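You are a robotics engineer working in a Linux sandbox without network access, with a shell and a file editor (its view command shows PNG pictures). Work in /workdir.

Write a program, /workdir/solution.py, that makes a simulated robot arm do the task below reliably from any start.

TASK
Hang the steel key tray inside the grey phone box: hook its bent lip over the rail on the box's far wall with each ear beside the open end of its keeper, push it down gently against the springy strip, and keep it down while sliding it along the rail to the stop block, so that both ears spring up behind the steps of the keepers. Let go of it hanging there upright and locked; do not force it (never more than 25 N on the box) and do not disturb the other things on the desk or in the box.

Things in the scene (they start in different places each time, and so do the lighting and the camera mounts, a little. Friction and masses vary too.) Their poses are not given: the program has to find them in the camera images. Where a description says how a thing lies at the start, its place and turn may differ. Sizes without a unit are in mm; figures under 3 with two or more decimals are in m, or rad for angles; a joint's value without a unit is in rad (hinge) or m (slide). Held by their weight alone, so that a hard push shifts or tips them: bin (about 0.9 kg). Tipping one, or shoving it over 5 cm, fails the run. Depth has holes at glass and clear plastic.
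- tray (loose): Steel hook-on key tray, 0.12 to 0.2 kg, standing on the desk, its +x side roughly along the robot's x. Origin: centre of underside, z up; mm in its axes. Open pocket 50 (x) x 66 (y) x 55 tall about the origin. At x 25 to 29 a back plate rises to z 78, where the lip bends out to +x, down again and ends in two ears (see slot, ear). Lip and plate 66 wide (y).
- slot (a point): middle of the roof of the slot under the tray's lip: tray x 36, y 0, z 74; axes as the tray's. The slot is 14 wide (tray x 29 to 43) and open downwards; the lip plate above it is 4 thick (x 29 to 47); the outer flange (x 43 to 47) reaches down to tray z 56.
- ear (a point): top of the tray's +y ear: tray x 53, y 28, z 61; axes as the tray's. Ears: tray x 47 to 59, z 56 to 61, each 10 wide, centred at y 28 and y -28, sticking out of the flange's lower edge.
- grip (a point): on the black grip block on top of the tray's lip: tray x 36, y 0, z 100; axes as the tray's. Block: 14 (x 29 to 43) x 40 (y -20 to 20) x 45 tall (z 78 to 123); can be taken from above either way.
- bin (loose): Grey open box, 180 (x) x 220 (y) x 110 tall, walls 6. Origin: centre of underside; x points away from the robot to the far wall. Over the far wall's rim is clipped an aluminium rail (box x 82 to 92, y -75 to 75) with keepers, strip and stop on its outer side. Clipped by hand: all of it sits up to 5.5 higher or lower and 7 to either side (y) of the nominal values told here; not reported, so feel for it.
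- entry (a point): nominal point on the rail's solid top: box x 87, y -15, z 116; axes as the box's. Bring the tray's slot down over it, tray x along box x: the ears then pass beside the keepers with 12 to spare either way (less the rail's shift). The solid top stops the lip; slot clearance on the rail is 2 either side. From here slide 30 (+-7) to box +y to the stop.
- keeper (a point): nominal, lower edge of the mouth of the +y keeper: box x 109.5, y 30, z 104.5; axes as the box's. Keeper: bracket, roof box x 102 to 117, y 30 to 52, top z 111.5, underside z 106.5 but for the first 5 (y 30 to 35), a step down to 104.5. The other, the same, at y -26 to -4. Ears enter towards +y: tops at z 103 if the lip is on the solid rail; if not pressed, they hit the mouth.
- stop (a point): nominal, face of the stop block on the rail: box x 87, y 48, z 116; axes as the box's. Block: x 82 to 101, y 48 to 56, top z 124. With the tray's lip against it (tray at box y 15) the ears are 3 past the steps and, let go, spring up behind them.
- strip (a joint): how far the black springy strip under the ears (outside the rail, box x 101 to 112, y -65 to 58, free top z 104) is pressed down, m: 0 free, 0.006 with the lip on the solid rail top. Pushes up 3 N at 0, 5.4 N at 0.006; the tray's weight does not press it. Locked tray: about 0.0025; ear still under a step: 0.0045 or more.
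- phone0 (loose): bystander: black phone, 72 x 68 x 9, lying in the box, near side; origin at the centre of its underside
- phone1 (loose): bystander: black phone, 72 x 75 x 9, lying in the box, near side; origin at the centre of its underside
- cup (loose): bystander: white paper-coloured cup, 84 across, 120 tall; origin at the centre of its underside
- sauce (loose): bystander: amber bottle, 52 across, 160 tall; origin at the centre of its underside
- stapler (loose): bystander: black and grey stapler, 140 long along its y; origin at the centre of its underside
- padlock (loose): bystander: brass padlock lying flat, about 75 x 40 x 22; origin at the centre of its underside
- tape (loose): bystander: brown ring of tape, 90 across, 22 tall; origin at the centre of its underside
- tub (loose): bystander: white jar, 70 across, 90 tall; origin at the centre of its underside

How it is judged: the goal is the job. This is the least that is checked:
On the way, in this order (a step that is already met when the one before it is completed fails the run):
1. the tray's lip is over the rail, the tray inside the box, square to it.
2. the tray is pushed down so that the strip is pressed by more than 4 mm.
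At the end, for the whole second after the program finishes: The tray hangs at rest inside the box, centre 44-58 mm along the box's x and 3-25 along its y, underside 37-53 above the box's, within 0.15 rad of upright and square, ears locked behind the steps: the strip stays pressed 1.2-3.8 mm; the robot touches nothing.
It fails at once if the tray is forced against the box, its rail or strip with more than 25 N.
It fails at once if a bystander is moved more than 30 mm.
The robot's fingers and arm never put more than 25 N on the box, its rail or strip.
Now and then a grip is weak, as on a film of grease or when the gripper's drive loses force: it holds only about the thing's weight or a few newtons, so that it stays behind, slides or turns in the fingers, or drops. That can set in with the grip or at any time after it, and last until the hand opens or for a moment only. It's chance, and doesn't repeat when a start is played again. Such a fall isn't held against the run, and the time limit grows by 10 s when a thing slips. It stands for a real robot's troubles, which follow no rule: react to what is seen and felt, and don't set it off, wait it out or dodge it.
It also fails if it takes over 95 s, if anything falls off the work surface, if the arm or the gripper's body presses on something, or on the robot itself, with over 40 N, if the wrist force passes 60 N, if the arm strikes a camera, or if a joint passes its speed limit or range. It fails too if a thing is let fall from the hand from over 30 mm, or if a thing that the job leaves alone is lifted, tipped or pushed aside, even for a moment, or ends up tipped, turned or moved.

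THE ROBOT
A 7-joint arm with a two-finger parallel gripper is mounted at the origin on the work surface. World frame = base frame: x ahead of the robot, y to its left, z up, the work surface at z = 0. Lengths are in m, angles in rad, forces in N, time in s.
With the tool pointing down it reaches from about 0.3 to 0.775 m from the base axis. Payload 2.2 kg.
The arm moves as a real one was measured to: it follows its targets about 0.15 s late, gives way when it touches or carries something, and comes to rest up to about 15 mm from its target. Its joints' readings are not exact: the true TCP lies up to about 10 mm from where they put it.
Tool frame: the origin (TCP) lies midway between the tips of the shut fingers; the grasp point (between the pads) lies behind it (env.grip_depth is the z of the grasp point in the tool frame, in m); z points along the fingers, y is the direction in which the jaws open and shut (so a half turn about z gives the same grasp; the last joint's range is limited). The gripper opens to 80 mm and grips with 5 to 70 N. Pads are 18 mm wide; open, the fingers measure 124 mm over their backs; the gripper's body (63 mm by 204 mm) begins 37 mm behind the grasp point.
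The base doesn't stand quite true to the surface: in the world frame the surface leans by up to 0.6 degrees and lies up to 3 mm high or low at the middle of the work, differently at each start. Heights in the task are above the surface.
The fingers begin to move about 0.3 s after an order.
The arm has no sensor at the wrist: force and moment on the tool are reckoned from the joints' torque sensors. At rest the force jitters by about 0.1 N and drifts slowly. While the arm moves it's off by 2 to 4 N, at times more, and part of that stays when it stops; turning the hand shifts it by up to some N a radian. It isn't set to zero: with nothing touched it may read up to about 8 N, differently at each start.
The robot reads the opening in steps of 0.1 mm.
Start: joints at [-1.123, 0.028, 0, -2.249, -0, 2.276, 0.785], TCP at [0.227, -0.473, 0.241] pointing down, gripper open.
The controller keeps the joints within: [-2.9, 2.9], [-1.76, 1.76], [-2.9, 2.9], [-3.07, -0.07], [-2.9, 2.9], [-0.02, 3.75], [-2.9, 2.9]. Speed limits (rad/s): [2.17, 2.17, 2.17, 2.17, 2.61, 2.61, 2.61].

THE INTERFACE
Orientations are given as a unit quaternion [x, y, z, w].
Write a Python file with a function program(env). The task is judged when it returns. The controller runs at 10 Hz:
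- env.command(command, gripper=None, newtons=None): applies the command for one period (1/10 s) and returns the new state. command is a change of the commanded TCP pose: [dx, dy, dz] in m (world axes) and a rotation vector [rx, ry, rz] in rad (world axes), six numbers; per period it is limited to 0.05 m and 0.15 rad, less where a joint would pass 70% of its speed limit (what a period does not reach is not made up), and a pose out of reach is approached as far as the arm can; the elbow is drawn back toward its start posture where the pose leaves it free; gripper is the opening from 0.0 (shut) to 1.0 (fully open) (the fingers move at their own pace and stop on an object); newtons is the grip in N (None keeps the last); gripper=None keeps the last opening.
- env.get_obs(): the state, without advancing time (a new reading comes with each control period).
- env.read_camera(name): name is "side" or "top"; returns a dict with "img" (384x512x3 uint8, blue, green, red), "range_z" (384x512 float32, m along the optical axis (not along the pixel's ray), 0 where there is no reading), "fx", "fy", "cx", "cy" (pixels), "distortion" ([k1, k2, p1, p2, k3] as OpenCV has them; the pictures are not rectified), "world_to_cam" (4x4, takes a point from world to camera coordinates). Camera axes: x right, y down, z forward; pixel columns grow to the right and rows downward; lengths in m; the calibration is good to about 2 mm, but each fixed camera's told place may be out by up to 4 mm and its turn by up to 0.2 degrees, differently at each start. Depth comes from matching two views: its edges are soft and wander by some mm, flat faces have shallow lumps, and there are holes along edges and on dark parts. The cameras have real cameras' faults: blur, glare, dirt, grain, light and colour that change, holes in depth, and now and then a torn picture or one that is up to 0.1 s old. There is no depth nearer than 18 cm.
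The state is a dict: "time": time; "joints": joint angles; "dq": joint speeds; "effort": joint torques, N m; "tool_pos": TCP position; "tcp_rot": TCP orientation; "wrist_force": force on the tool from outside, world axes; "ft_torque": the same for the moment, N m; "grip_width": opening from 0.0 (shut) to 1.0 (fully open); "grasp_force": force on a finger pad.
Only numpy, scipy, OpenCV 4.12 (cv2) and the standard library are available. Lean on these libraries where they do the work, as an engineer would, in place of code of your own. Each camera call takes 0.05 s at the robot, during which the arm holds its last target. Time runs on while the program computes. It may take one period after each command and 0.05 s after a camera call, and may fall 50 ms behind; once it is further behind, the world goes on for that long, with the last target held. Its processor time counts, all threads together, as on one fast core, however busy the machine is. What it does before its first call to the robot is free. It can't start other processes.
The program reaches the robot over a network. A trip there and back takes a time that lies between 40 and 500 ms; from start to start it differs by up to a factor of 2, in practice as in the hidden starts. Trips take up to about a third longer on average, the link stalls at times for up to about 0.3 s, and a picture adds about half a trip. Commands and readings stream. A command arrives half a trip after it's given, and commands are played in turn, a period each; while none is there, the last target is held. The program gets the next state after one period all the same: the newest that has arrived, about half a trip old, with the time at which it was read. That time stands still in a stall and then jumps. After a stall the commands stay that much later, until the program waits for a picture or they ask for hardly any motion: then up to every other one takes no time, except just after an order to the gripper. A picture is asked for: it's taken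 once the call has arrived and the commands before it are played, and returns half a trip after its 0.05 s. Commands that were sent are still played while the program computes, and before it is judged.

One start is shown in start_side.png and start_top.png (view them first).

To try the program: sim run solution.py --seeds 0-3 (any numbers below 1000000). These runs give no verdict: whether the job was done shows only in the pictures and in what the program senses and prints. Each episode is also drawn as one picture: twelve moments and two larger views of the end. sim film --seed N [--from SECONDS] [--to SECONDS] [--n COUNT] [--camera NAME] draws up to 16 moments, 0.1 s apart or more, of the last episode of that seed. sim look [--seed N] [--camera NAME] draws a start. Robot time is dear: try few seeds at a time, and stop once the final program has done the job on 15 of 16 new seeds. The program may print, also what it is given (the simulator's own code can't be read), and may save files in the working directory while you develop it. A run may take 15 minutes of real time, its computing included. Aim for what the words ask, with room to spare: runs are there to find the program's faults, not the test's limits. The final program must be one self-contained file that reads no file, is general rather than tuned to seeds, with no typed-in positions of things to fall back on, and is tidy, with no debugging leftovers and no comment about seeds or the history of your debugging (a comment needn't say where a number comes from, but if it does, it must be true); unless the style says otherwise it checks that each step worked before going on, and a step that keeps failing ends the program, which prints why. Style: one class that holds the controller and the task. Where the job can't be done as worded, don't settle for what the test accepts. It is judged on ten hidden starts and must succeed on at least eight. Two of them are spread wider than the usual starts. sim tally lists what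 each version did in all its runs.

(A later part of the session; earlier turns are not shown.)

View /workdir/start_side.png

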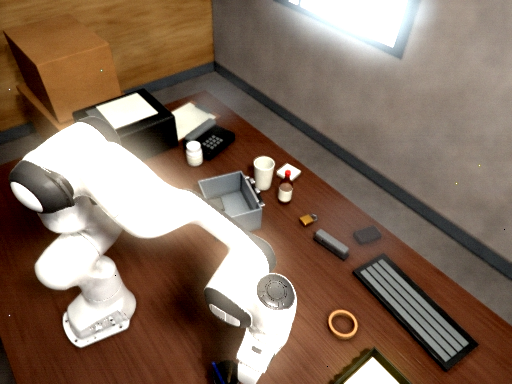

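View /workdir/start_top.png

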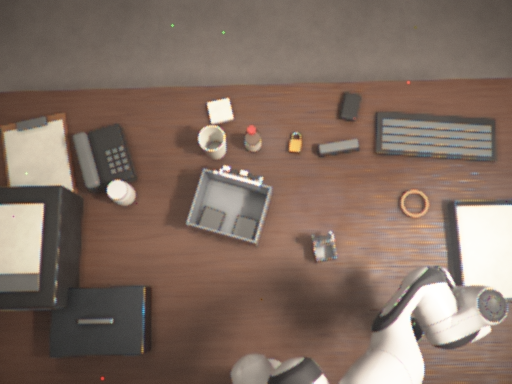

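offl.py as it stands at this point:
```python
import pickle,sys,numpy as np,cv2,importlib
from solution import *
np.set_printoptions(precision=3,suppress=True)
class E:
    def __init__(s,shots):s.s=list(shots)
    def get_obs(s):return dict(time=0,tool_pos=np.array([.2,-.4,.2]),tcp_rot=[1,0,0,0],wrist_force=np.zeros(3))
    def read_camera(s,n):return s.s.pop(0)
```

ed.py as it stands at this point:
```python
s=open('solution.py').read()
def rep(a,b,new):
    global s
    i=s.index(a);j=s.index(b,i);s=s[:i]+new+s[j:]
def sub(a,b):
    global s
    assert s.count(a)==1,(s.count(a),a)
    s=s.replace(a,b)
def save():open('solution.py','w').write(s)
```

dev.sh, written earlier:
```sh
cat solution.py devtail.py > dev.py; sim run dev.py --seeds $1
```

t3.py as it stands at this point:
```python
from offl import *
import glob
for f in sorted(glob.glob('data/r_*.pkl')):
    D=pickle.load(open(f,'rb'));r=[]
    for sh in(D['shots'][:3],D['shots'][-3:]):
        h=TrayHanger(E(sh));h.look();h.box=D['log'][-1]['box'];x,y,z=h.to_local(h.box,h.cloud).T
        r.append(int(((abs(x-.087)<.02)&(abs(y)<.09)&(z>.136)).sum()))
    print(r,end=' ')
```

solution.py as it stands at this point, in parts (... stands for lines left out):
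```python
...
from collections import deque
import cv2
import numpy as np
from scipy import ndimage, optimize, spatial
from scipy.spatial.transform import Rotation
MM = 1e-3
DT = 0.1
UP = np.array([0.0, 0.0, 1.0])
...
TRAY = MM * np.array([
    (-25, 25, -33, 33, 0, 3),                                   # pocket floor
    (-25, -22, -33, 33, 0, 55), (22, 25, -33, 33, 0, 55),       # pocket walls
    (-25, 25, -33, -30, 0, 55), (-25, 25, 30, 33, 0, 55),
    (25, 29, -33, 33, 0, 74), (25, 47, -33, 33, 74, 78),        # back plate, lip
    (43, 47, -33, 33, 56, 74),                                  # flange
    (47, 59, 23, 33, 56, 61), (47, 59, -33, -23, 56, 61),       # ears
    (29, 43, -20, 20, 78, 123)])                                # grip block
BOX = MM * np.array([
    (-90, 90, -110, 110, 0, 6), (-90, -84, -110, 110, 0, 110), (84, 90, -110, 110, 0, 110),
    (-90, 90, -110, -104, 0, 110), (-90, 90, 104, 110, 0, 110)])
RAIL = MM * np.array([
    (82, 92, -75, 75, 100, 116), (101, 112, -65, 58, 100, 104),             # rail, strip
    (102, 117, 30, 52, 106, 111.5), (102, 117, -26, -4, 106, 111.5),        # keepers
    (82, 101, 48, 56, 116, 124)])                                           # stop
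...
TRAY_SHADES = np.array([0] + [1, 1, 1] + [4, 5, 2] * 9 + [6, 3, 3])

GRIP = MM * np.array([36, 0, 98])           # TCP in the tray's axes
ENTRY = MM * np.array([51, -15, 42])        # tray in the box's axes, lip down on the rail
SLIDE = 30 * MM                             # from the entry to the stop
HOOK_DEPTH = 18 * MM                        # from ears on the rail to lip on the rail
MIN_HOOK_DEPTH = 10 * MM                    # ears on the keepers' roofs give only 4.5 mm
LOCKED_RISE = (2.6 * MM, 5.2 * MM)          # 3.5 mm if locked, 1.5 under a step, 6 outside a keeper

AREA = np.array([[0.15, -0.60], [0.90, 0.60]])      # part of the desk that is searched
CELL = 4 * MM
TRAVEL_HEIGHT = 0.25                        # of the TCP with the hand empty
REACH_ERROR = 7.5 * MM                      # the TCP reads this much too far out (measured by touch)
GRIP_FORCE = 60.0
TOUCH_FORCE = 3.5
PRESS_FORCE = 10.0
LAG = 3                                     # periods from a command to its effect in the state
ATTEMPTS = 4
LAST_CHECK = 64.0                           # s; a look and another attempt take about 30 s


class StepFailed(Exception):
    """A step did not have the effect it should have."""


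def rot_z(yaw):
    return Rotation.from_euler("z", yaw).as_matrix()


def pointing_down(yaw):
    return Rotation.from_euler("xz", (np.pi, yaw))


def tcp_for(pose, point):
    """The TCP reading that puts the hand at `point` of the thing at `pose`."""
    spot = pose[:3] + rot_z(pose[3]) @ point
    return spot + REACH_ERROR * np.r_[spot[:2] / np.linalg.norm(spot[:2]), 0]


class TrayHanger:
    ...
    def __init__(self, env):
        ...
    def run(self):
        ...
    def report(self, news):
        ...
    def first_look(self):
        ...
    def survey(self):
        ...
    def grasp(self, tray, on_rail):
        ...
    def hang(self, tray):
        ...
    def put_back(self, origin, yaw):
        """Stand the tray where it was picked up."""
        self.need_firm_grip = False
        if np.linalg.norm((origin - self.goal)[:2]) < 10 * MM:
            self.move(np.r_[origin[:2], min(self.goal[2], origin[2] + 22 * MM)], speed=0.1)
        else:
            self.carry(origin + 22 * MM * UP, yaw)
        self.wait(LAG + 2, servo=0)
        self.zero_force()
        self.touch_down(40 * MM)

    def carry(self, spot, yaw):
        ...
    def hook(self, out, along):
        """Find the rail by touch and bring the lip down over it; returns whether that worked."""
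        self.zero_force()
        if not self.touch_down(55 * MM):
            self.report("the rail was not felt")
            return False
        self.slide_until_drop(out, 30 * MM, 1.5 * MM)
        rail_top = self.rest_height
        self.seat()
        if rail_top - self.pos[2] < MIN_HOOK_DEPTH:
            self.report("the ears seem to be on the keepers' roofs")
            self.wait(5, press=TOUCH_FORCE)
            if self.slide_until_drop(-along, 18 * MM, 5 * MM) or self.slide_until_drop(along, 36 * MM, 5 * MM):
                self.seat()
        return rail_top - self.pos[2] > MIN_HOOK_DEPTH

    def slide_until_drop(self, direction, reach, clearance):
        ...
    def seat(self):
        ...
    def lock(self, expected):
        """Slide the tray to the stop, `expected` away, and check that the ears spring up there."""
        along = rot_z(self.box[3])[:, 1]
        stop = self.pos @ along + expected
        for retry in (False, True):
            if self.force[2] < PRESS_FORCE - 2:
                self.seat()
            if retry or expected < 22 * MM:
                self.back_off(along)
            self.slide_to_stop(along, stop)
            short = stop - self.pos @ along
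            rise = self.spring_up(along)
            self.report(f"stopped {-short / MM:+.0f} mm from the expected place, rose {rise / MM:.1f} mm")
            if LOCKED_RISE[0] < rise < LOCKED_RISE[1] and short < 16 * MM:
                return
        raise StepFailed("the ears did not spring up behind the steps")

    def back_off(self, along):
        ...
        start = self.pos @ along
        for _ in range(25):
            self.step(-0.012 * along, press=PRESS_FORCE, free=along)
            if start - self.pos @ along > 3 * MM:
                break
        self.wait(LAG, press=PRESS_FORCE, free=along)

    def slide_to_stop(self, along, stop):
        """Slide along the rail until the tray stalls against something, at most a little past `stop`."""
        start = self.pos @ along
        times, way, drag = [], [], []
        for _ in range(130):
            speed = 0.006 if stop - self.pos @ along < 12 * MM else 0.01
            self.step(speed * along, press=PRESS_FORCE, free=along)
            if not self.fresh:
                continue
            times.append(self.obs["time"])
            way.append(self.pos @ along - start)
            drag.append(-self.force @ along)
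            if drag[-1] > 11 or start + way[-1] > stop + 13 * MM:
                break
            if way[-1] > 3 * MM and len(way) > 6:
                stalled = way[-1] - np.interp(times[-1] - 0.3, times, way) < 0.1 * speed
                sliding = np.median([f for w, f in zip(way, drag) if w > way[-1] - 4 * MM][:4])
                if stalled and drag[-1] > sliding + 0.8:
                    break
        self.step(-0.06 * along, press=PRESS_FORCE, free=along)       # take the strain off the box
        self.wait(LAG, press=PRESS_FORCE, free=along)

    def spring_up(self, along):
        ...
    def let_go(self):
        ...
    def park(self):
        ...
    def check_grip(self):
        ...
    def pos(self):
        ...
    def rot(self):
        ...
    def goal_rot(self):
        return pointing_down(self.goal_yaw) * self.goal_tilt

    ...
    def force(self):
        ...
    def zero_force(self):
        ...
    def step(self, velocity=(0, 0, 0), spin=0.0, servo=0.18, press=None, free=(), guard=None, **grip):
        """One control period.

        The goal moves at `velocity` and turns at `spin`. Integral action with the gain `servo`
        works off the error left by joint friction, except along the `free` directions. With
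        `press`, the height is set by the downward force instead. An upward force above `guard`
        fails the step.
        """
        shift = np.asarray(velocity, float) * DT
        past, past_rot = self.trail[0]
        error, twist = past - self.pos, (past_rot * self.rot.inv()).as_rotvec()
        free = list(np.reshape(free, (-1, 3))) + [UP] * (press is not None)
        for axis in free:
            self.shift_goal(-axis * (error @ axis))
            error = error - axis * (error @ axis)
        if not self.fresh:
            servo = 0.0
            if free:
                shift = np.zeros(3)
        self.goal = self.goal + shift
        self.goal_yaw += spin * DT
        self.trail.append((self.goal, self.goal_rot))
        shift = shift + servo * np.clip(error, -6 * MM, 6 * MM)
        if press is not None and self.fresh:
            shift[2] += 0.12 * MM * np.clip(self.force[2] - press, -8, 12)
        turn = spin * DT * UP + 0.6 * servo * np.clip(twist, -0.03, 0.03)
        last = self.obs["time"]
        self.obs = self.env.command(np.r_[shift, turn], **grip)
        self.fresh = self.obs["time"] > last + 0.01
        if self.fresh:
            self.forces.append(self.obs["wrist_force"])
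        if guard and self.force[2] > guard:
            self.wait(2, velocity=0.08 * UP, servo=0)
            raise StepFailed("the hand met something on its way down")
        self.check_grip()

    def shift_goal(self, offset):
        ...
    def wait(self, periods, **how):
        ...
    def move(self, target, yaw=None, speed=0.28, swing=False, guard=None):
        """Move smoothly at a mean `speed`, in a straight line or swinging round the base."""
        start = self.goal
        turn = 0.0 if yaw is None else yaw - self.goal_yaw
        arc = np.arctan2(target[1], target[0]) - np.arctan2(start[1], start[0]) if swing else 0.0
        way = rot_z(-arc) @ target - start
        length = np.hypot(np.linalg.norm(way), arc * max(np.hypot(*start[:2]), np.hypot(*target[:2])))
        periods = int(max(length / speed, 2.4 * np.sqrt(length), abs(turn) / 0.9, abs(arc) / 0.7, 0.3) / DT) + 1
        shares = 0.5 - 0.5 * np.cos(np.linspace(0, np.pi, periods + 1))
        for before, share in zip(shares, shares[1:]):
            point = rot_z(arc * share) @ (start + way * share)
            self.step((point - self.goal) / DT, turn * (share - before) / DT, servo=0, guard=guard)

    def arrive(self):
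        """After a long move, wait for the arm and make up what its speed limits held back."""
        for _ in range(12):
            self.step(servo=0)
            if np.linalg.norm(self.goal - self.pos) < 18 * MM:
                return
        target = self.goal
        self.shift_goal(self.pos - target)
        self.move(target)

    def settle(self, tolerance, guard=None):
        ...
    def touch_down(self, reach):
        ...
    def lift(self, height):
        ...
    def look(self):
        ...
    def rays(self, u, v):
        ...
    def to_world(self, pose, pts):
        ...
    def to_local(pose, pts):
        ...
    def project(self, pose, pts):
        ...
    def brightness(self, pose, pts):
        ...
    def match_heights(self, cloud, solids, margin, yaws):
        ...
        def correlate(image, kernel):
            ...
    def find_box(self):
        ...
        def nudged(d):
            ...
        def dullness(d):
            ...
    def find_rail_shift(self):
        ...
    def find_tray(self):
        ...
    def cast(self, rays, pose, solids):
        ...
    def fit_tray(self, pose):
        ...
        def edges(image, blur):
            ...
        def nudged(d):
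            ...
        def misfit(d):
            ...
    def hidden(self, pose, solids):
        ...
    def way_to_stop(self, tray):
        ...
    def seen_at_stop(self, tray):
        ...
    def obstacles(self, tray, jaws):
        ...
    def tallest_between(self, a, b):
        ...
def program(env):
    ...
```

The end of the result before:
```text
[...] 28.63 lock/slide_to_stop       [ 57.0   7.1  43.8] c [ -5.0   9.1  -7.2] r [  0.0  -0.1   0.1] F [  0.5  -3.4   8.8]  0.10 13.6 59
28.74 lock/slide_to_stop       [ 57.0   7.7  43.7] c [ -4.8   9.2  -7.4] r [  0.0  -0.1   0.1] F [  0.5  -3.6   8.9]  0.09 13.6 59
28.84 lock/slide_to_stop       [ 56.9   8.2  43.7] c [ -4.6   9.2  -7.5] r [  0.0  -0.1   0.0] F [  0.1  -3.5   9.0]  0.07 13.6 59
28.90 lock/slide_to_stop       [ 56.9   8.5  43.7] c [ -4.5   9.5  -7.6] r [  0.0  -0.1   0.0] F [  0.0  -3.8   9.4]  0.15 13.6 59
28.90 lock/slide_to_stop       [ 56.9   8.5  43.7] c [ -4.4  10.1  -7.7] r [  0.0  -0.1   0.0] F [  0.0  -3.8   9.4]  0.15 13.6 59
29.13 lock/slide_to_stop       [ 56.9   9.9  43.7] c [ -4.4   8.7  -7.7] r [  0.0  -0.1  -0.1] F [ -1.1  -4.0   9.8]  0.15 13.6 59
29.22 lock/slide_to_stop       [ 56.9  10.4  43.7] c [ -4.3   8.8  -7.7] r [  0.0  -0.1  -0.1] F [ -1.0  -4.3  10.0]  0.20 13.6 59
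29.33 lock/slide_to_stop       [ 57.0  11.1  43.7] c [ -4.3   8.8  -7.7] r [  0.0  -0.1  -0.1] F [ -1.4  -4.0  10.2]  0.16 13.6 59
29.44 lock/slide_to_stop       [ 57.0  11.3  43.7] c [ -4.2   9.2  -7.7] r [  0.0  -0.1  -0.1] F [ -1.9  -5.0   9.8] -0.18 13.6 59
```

```bash
cd /workdir; cat > t4.py <<'E'
from offl import *
import glob
from scipy.spatial.transform import Rotation as R
rows=[]
for f in sorted(glob.glob('data/r_*.pkl')):
    L=pickle.load(open(f,'rb'))['log']
    sp=[i for i,l in enumerate(L) if 'spring_up' in l['tag']]
    c=[i for i,l in enumerate(L) if 'carry' in l['tag']]
    g=[i for i,l in enumerate(L) if l['tag'].startswith('grasp')]
    if not sp or g[-1]>c[-1] or L[sp[0]]['grip_width']>.3: continue
    a,b=L[g[-1]],L[sp[0]]
    def rel(l):
        y=R.from_quat(l['tcp_rot']).as_euler('xyz')[2]-np.pi/2;return (y-np.arctan2(*l['tool_pos'][1::-1])+np.pi)%(2*np.pi)-np.pi
    M=R.from_euler('z',b['box'][3]).as_matrix()
    e=L[sp[-1]];rise=(e['tool_pos'][2]-b['tool_pos'][2])*1e3
    # lever of the press along the rail, from the moment change between pressed and touching nothing
    h=[l for l in L if 'touch_down' in l['tag']][2]
    S=[l for l in L if 'slide_to_stop' in l['tag']];S=S[len(S)//2:len(S)//2+10]
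    F=np.mean([l['wrist_force']-h['wrist_force'] for l in S],0)@M;T=np.mean([l['ft_torque']-h['ft_torque'] for l in S],0)@M
    rows.append((np.sin(rel(a))-np.sin(rel(b)),np.cos(rel(a))-np.cos(rel(b)),rise,(e['wrist_force']-e['f0'])[2],np.degrees((R.from_quat(b['tcp_rot'])*R.from_quat(b['gq']).inv()).as_rotvec()@M)[0],F[1],F[2],T[0],(T[0]-.2*F[1])/F[2]*1e3,float(f[7:11])))
print(np.array(sorted(rows)).round(2))
E
python3 -c "import numpy;numpy.set_printoptions(linewidth=200);exec(open('t4.py').read())"
```

```text
Traceback (most recent call last):
  File "<string>", line 1, in <module>
    import numpy;numpy.set_printoptions(linewidth=200);exec(open('t4.py').read())
                                                       ~~~~^^^^^^^^^^^^^^^^^^^^^^
  File "<string>", line 17, in <module>
IndexError: list index out of range
```

```bash
cd /workdir; sed -i "s/if 'touch_down' in l\['tag'\]\]/if l['tag'].startswith('hook')]/" t4.py; python3 -c "import numpy;numpy.set_printoptions(linewidth=200);exec(open('t4.py').read())"
```

```text
Traceback (most recent call last):
  File "<string>", line 1, in <module>
    import numpy;numpy.set_printoptions(linewidth=200);exec(open('t4.py').read())
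                                                       ~~~~^^^^^^^^^^^^^^^^^^^^^^
  File "<string>", line 17, in <module>
IndexError: list index out of range
```

```bash
cd /workdir; sed -i "s/if l\['tag'\].startswith('hook')\]/if 'hook' in l['tag']]/" t4.py; python3 -c "import numpy;numpy.set_printoptions(linewidth=200);exec(open('t4.py').read())"
```

```text
[[  -1.16   -0.2     3.07    0.09   -0.07   -2.36    8.28   -0.72  -30.19 5338.  ]
 [  -1.15   -0.4     2.63    2.76   -0.     -0.74    8.56   -0.55  -47.56 9288.  ]
 [  -0.99    0.05    3.43   -1.13   -0.04   -2.17   10.12   -0.77  -33.31 5394.  ]
 [  -0.97    0.06    4.18   -2.55   -0.25   -5.23    8.27   -0.68   43.73 4395.  ]
 [  -0.95   -0.5     3.02   -0.67   -0.08   -2.51    9.04   -0.74  -26.05 6066.  ]
 [  -0.59   -0.01    4.02   -1.87   -0.04   -3.45    8.23   -0.93  -28.95 7755.  ]
 [  -0.5     0.03    3.78    1.96   -0.07   -1.44    9.07   -0.61  -35.37 3361.  ]
 [  -0.3    -0.      3.98   -1.11   -0.15   -2.89   11.38   -0.7   -10.42 1634.  ]
 [  -0.07   -0.      3.82    1.66   -0.1    -1.82   10.95   -0.4    -3.68 6256.  ]
 [   0.32    0.18    3.99    0.15    0.12   -5.41    9.92   -0.58   50.41 2701.  ]
 [   0.32    0.12    3.94    0.3     0.1    -1.91    9.39   -0.39   -0.74 8424.  ]
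 [   0.46    0.21    3.91    0.46    0.07   -2.46   11.52   -0.44    4.11 8901.  ]
 [   0.56    0.01    4.23   -1.17    0.01   -3.98    9.71   -0.5    30.05 6439.  ]
 [   0.83    0.11    3.58    0.9     0.05   -2.6     9.37   -0.43    9.24 5196.  ]
 [   0.98    0.15    3.74   -2.1     0.     -2.2     8.65   -0.47   -3.03  100.  ]
 [   1.02   -0.11    3.75   -1.18    0.03   -2.53   10.3    -0.36   14.54 9450.  ]
 [   1.17    0.19    3.15    1.98    0.05   -1.16    9.94   -0.36  -12.67  428.  ]
 [   1.25   -0.19    3.58    1.74    0.25   -1.93    9.42   -0.48  -10.44 2344.  ]]
```

```bash
cd /workdir; python3 - <<'E'
from ed import *
sub("GRIP_FORCE = 60.0\n","LEAN_ERROR = 0.011                          # rad the fingers point further in than they read (likewise)\nGRIP_FORCE = 60.0\n")
rep("def pointing_down(","def tcp_for",'''def azimuth(point):
    return np.arctan2(point[1], point[0])


def pointing_down(point, yaw):
    """The orientation reading at which the hand, at `point`, points straight down."""
    upright = Rotation.from_rotvec(-LEAN_ERROR * rot_z(azimuth(point))[:, 1])
    return upright * Rotation.from_euler("xz", (np.pi, yaw))


''')
sub("pointing_down(self.goal_yaw)","pointing_down(self.goal, self.goal_yaw)")
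sub("""        self.goal = self.goal + shift
        self.goal_yaw += spin * DT
""","""        rot_before = self.goal_rot
        self.goal = self.goal + shift
        self.goal_yaw += spin * DT
""")
sub("turn = spin * DT * UP + 0.6","turn = (self.goal_rot * rot_before.inv()).as_rotvec() + 0.6")
sub("        arc = np.arctan2(target[1], target[0]) - np.arctan2(start[1], start[0]) if swing else 0.0\n","        base_turn = azimuth(target) - azimuth(start)\n        arc = base_turn if swing else 0.0\n")
sub("        periods = int(max(length / speed, 2.4 * np.sqrt(length), abs(turn) / 0.9, abs(arc) / 0.7, 0.3) / DT) + 1\n","""        duration = max(length / speed, 2.4 * np.sqrt(length), 0.3,
                       abs(turn) / 0.9, abs(base_turn) / 0.7, abs(turn - base_turn) / 0.9)
        periods = int(duration / DT) + 1
""")
sub("""            if np.linalg.norm(self.goal - self.pos) < 18 * MM:
                return
        target = self.goal
        self.shift_goal(self.pos - target)
        self.move(target)
""","""            behind = (self.goal_rot * self.rot.inv()).as_rotvec()[2]
            if np.linalg.norm(self.goal - self.pos) < 18 * MM and abs(behind) < 0.05:
                return
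        target, yaw = self.goal, self.goal_yaw
        self.goal, self.goal_yaw = self.pos, yaw - behind
        self.move(target, yaw)
""")
sub("""                if stalled and drag[-1] > sliding + 0.8:
""","""                before_keepers = start + way[-1] < stop - 22 * MM
                if stalled and drag[-1] > sliding + (3.0 if before_keepers else 0.8):
""")
sub("LOCKED_RISE = (2.6","LOCKED_RISE = (2.4")
save()
E
sh dev.sh 106-106; sh dev.sh 1-1;  python3 -c "import numpy;numpy.set_printoptions(linewidth=200);exec(open('t4.py').read())" | head -3
```

```text
seed 106: ran (56.84 s, 2.17 s of it while the program computed)
  peaks (forces smoothed over 0.04 s; joint_speed as a share of its limit): {'wrist_N': 11.02, 'joint_speed': 0.51}
  printed:
    11.5 s: the grip went weak
    49.9 s: stopped +1 mm from the expected place, rose 3.6 mm
    54.3 s: the tray hangs locked; the box has moved 0 mm
    data/r_9288.pkl box [ 0.468 -0.085  0.     0.217] shift -0.0015 moved [ 0. -0.  0. -0.]
seed 106 drawn, picture: /workdir/pics/film_44_106.png
1 run
seed 1: ran (38.6 s, 1.11 s of it while the program computed)
  peaks (forces smoothed over 0.04 s; joint_speed as a share of its limit): {'wrist_N': 13.02, 'joint_speed': 0.5}
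  printed:
    32.1 s: stopped -4 mm from the expected place, rose 3.6 mm
    36.1 s: the tray hangs locked; the box has moved 0 mm
    data/r_5338.pkl box [ 0.404 -0.125  0.     0.268] shift -0.0005 moved [-0. -0.  0.  0.]
seed 1 drawn, picture: /workdir/pics/film_45_1.png
1 run
[[  -1.16   -0.2     3.56   -0.87   -0.1    -3.19    9.32   -0.79  -16.25 5338.  ]
 [  -1.15   -0.41    3.58    0.32   -0.08   -2.71    8.61   -0.76  -25.07 9288.  ]
 [  -0.99    0.05    3.43   -1.13   -0.04   -2.17   10.12   -0.77  -33.31 5394.  ]
```

```bash
cd /workdir; md5sum solution.py; sim run solution.py --seeds 200-207 | grep -v "printed:"
```

```text
1e1f2065cc58580a2665cf0e018f77ff  solution.py
seed 200: ran (39.9 s, 1.39 s of it while the program computed)
  peaks (forces smoothed over 0.04 s; joint_speed as a share of its limit): {'wrist_N': 11.71, 'joint_speed': 0.41}
    32.0 s: stopped +2 mm from the expected place, rose 3.8 mm
    37.5 s: the tray hangs locked; the box has moved 0 mm
seed 201: ran (41.11 s, 1.38 s of it while the program computed)
  peaks (forces smoothed over 0.04 s; joint_speed as a share of its limit): {'wrist_N': 9.33, 'joint_speed': 0.38}
    33.0 s: stopped +1 mm from the expected place, rose 4.1 mm
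    38.7 s: the tray hangs locked; the box has moved 0 mm
seed 202: ran (49.1 s, 1.36 s of it while the program computed)
  peaks (forces smoothed over 0.04 s; joint_speed as a share of its limit): {'wrist_N': 12.28, 'joint_speed': 0.29}
    30.0 s: stopped -27 mm from the expected place, rose 6.8 mm
    42.7 s: stopped +1 mm from the expected place, rose 4.2 mm
    46.5 s: the tray hangs locked; the box has moved 1 mm
seed 203: ran (42.56 s, 1.5 s of it while the program computed)
  peaks (forces smoothed over 0.04 s; joint_speed as a share of its limit): {'wrist_N': 11.41, 'joint_speed': 0.44}
    33.9 s: stopped -0 mm from the expected place, rose 4.3 mm
    39.9 s: the tray hangs locked; the box has moved 1 mm
seed 204: ran (39.46 s, 1.29 s of it while the program computed)
  peaks (forces smoothed over 0.04 s; joint_speed as a share of its limit): {'wrist_N': 9.78, 'joint_speed': 0.34}
    31.3 s: stopped -2 mm from the expected place, rose 4.2 mm
    37.2 s: the tray hangs locked; the box has moved 0 mm
seed 205: ran (40.78 s, 1.4 s of it while the program computed)
  peaks (forces smoothed over 0.04 s; joint_speed as a share of its limit): {'wrist_N': 10.39, 'joint_speed': 0.4}
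    32.8 s: stopped +1 mm from the expected place, rose 4.0 mm
    38.2 s: the tray hangs locked; the box has moved 0 mm
seed 206: ran (41.5 s, 1.12 s of it while the program computed)
  peaks (forces smoothed over 0.04 s; joint_speed as a share of its limit): {'wrist_N': 8.77, 'joint_speed': 0.52}
    32.8 s: stopped +4 mm from the expected place, rose 3.9 mm
    39.1 s: the tray hangs locked; the box has moved 0 mm
seed 207: ran (39.94 s, 1.25 s of it while the program computed)
  peaks (forces smoothed over 0.04 s; joint_speed as a share of its limit): {'wrist_N': 9.72, 'joint_speed': 0.39}
    31.7 s: stopped +2 mm from the expected place, rose 3.9 mm
    37.3 s: the tray hangs locked; the box has moved 0 mm
seed 200 drawn, picture: /workdir/pics/film_53_200.png
seed 201 drawn, picture: /workdir/pics/film_53_201.png
seed 202 drawn, picture: /workdir/pics/film_53_202.png
seed 203 drawn, picture: /workdir/pics/film_53_203.png
seed 204 drawn, picture: /workdir/pics/film_53_204.png
seed 205 drawn, picture: /workdir/pics/film_53_205.png
seed 206 drawn, picture: /workdir/pics/film_53_206.png
seed 207 drawn, picture: /workdir/pics/film_53_207.png
8 run
```

```bash
cd /workdir; sim run solution.py --seeds 208-215 | grep -v "printed:"
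```

```text
seed 208: ran (40.15 s, 1.39 s of it while the program computed)
  peaks (forces smoothed over 0.04 s; joint_speed as a share of its limit): {'wrist_N': 11.45, 'joint_speed': 0.44}
    32.1 s: stopped +2 mm from the expected place, rose 3.8 mm
    37.6 s: the tray hangs locked; the box has moved 0 mm
seed 209: ran (39.58 s, 1.12 s of it while the program computed)
  peaks (forces smoothed over 0.04 s; joint_speed as a share of its limit): {'wrist_N': 11.95, 'joint_speed': 0.27}
    33.8 s: stopped -0 mm from the expected place, rose 3.7 mm
    37.3 s: the tray hangs locked; the box has moved 4 mm
seed 210: ran (39.13 s, 1.04 s of it while the program computed)
  peaks (forces smoothed over 0.04 s; joint_speed as a share of its limit): {'wrist_N': 13.64, 'joint_speed': 0.45}
    32.7 s: stopped +2 mm from the expected place, rose 3.9 mm
    36.6 s: the tray hangs locked; the box has moved 0 mm
seed 211: ran (60.24 s, 2.0 s of it while the program computed)
  peaks (forces smoothed over 0.04 s; joint_speed as a share of its limit): {'wrist_N': 11.77, 'joint_speed': 0.35}
    16.0 s: the grip went weak
    52.1 s: stopped -2 mm from the expected place, rose 4.0 mm
    57.9 s: the tray hangs locked; the box has moved 0 mm
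seed 212: ran (38.43 s, 1.29 s of it while the program computed)
  peaks (forces smoothed over 0.04 s; joint_speed as a share of its limit): {'wrist_N': 13.32, 'joint_speed': 0.33}
    31.8 s: stopped +1 mm from the expected place, rose 3.6 mm
    35.7 s: the tray hangs locked; the box has moved 1 mm
seed 213: ran (38.93 s, 1.29 s of it while the program computed)
  peaks (forces smoothed over 0.04 s; joint_speed as a share of its limit): {'wrist_N': 13.42, 'joint_speed': 0.42}
    32.4 s: stopped -2 mm from the expected place, rose 3.7 mm
    36.4 s: the tray hangs locked; the box has moved 0 mm
seed 214: ran (40.23 s, 1.14 s of it while the program computed)
  peaks (forces smoothed over 0.04 s; joint_speed as a share of its limit): {'wrist_N': 10.21, 'joint_speed': 0.3}
    31.6 s: stopped -2 mm from the expected place, rose 4.0 mm
    37.7 s: the tray hangs locked; the box has moved 0 mm
seed 215: ran (50.89 s, 1.74 s of it while the program computed)
  peaks (forces smoothed over 0.04 s; joint_speed as a share of its limit): {'wrist_N': 17.05, 'joint_speed': 0.37}
    32.5 s: stopped -2 mm from the expected place, rose 0.9 mm
    43.0 s: stopped -1 mm from the expected place, rose 3.0 mm
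    47.9 s: the tray hangs locked; the box has moved 0 mm
seed 208 drawn, picture: /workdir/pics/film_61_208.png
seed 209 drawn, picture: /workdir/pics/film_61_209.png
seed 210 drawn, picture: /workdir/pics/film_61_210.png
seed 211 drawn, picture: /workdir/pics/film_61_211.png
seed 212 drawn, picture: /workdir/pics/film_61_212.png
seed 213 drawn, picture: /workdir/pics/film_61_213.png
seed 214 drawn, picture: /workdir/pics/film_61_214.png
seed 215 drawn, picture: /workdir/pics/film_61_215.png
8 run
```

View /workdir/pics/film_61_215.png

View /workdir/pics/film_61_211.png

```bash
cd /workdir; md5sum solution.py; sim tally | tail -30; grep -n "print\|open(" solution.py; sed -n 48,58p solution.py
```

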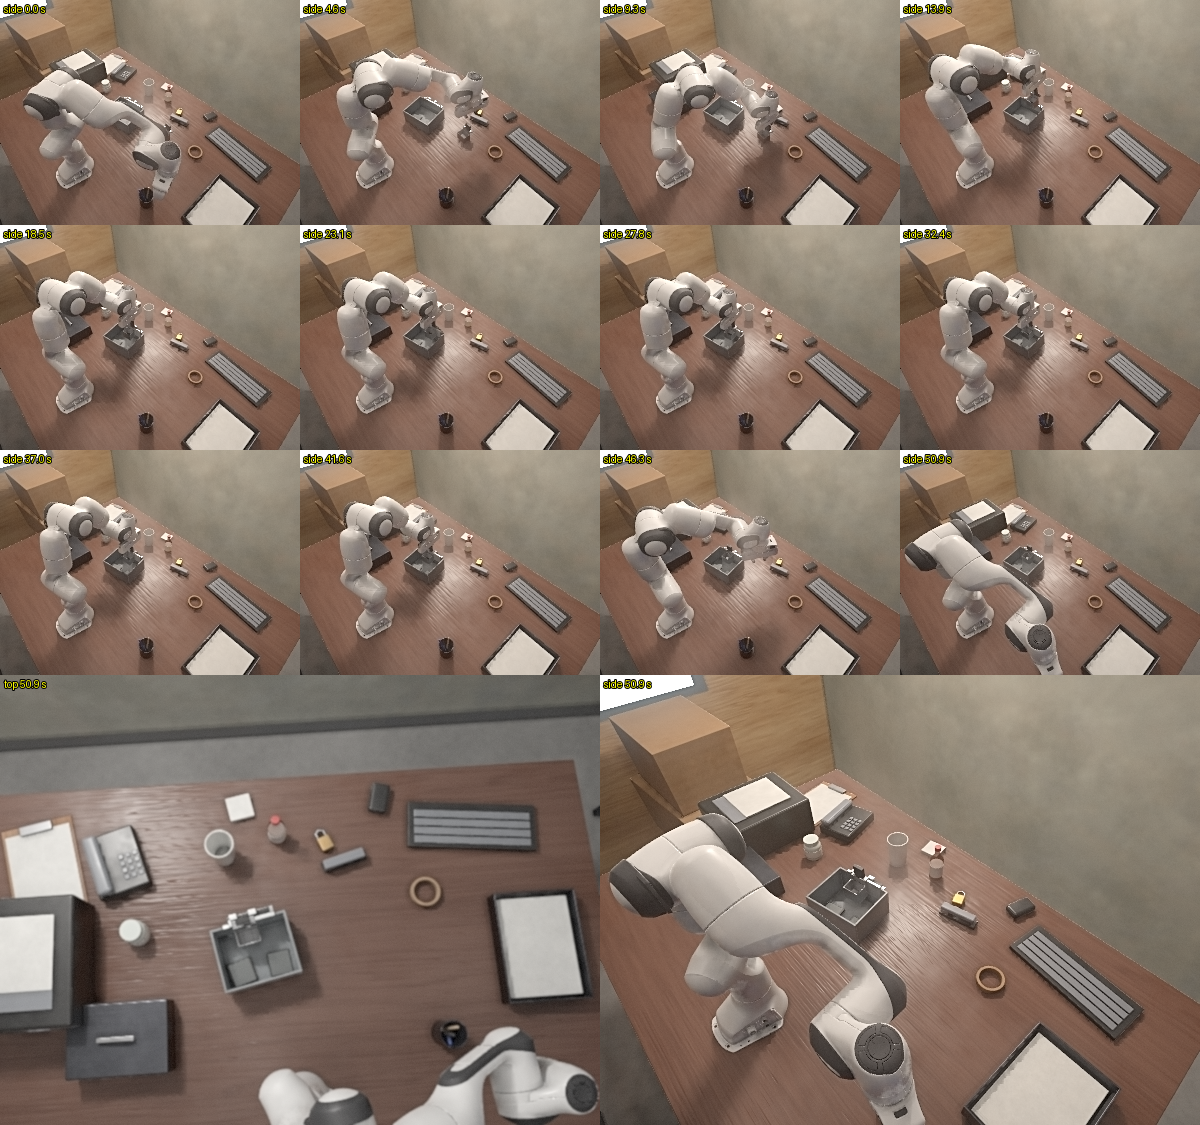

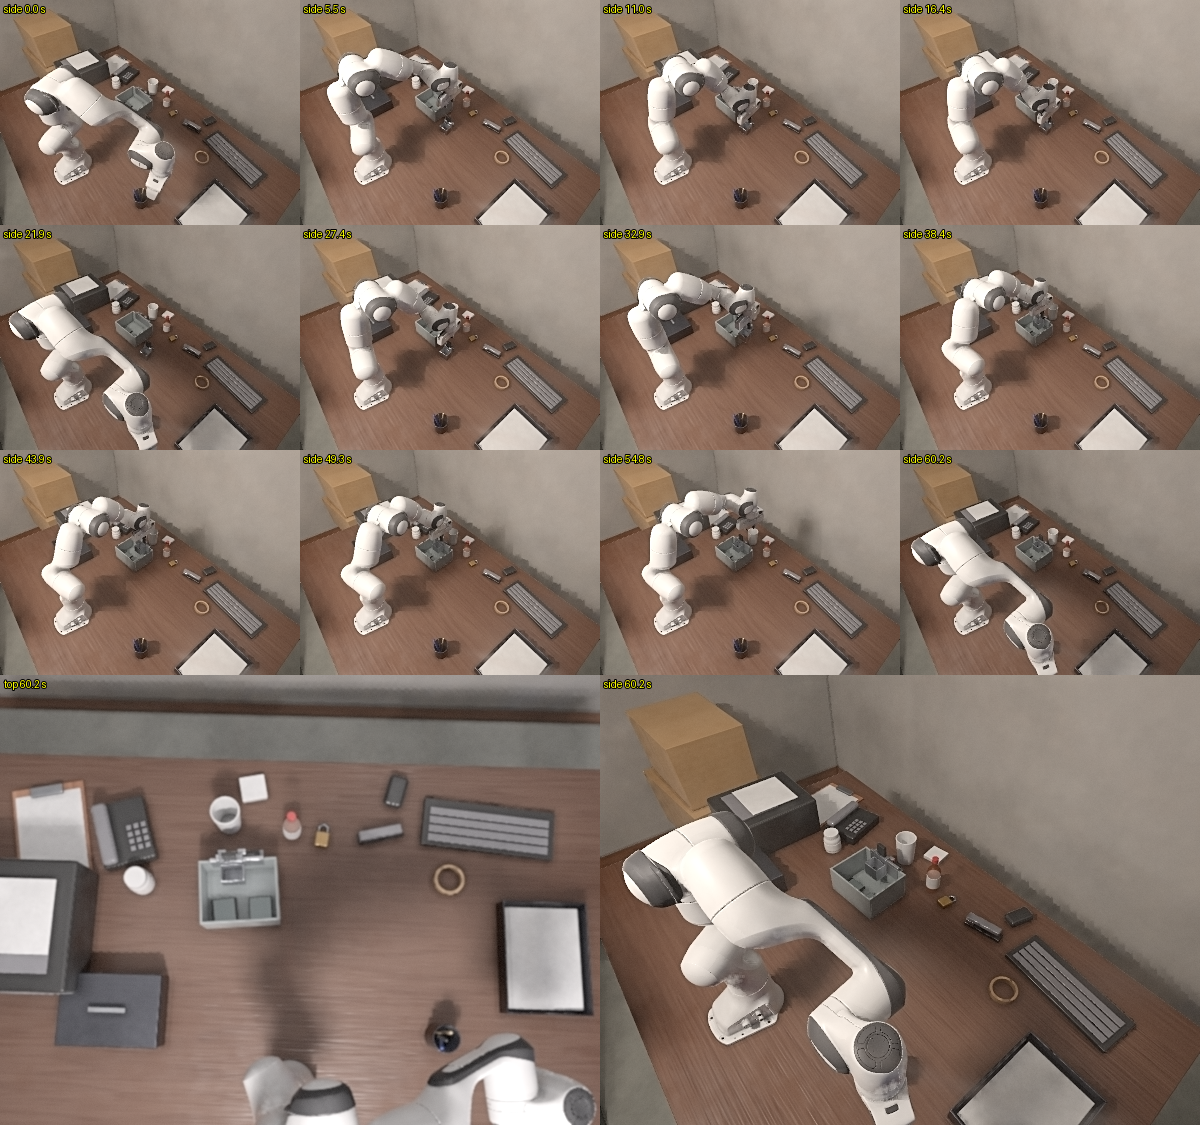

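```text
1e1f2065cc58580a2665cf0e018f77ff  solution.py
versions 1-6: 25 runs
version 7, dev7.py: 1 runs, on seeds 7; peak wrist force 10 N, highest fall 0 mm, largest shift of a thing to be left alone 0 mm
version 8, dev12.py: 1 runs, on seeds 12; peak wrist force 16 N, highest fall 0 mm, largest shift of a thing to be left alone 0 mm
version 9, dev13.py: 1 runs, on seeds 13; peak wrist force 14 N, highest fall 0 mm, largest shift of a thing to be left alone 0 mm
version 10, dev14.py: 1 runs, on seeds 14; peak wrist force 12 N, highest fall 0 mm, largest shift of a thing to be left alone 4 mm
version 11, dev15.py: 1 runs, on seeds 15; peak wrist force 10 N, highest fall 0 mm, largest shift of a thing to be left alone 2 mm
version 12, dev16.py: 1 runs, on seeds 16; peak wrist force 14 N, highest fall 3 mm, largest shift of a thing to be left alone 6 mm
version 13, dev17.py: 1 runs, on seeds 17; peak wrist force 12 N, highest fall 0 mm, largest shift of a thing to be left alone 0 mm
version 14, dev16.py: 1 runs, on seeds 16; peak wrist force 13 N, highest fall 0 mm, largest shift of a thing to be left alone 2 mm
version 15, solution.py: 8 runs, on seeds 100-107; peak wrist force 15 N, highest fall 0 mm, largest shift of a thing to be left alone 4 mm
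version 16, dev.py: 2 runs, on seeds 101,106; peak wrist force 14 N, highest fall 0 mm, largest shift of a thing to be left alone 0 mm
version 17, dev.py: 2 runs, on seeds 1,106; peak wrist force 13 N, highest fall 0 mm, largest shift of a thing to be left alone 0 mm
version 18, solution.py as it stands: 16 runs, on seeds 200-215; peak wrist force 17 N, highest fall 0 mm, largest shift of a thing to be left alone 5 mm
132:        print(f"{self.obs['time']:.1f} s: {news}")
704:        print(f"Stopped: {reason}")
TRAVEL_HEIGHT = 0.25                        # of the TCP with the hand empty
REACH_ERROR = 7.5 * MM                      # the TCP reads this much too far out (measured by touch)
LEAN_ERROR = 0.011                          # rad the fingers point further in than they read (likewise)
GRIP_FORCE = 60.0
TOUCH_FORCE = 3.5
PRESS_FORCE = 10.0
LAG = 3                                     # periods from a command to its effect in the state
ATTEMPTS = 4
LAST_CHECK = 64.0                           # s; a look and another attempt take about 30 s
```

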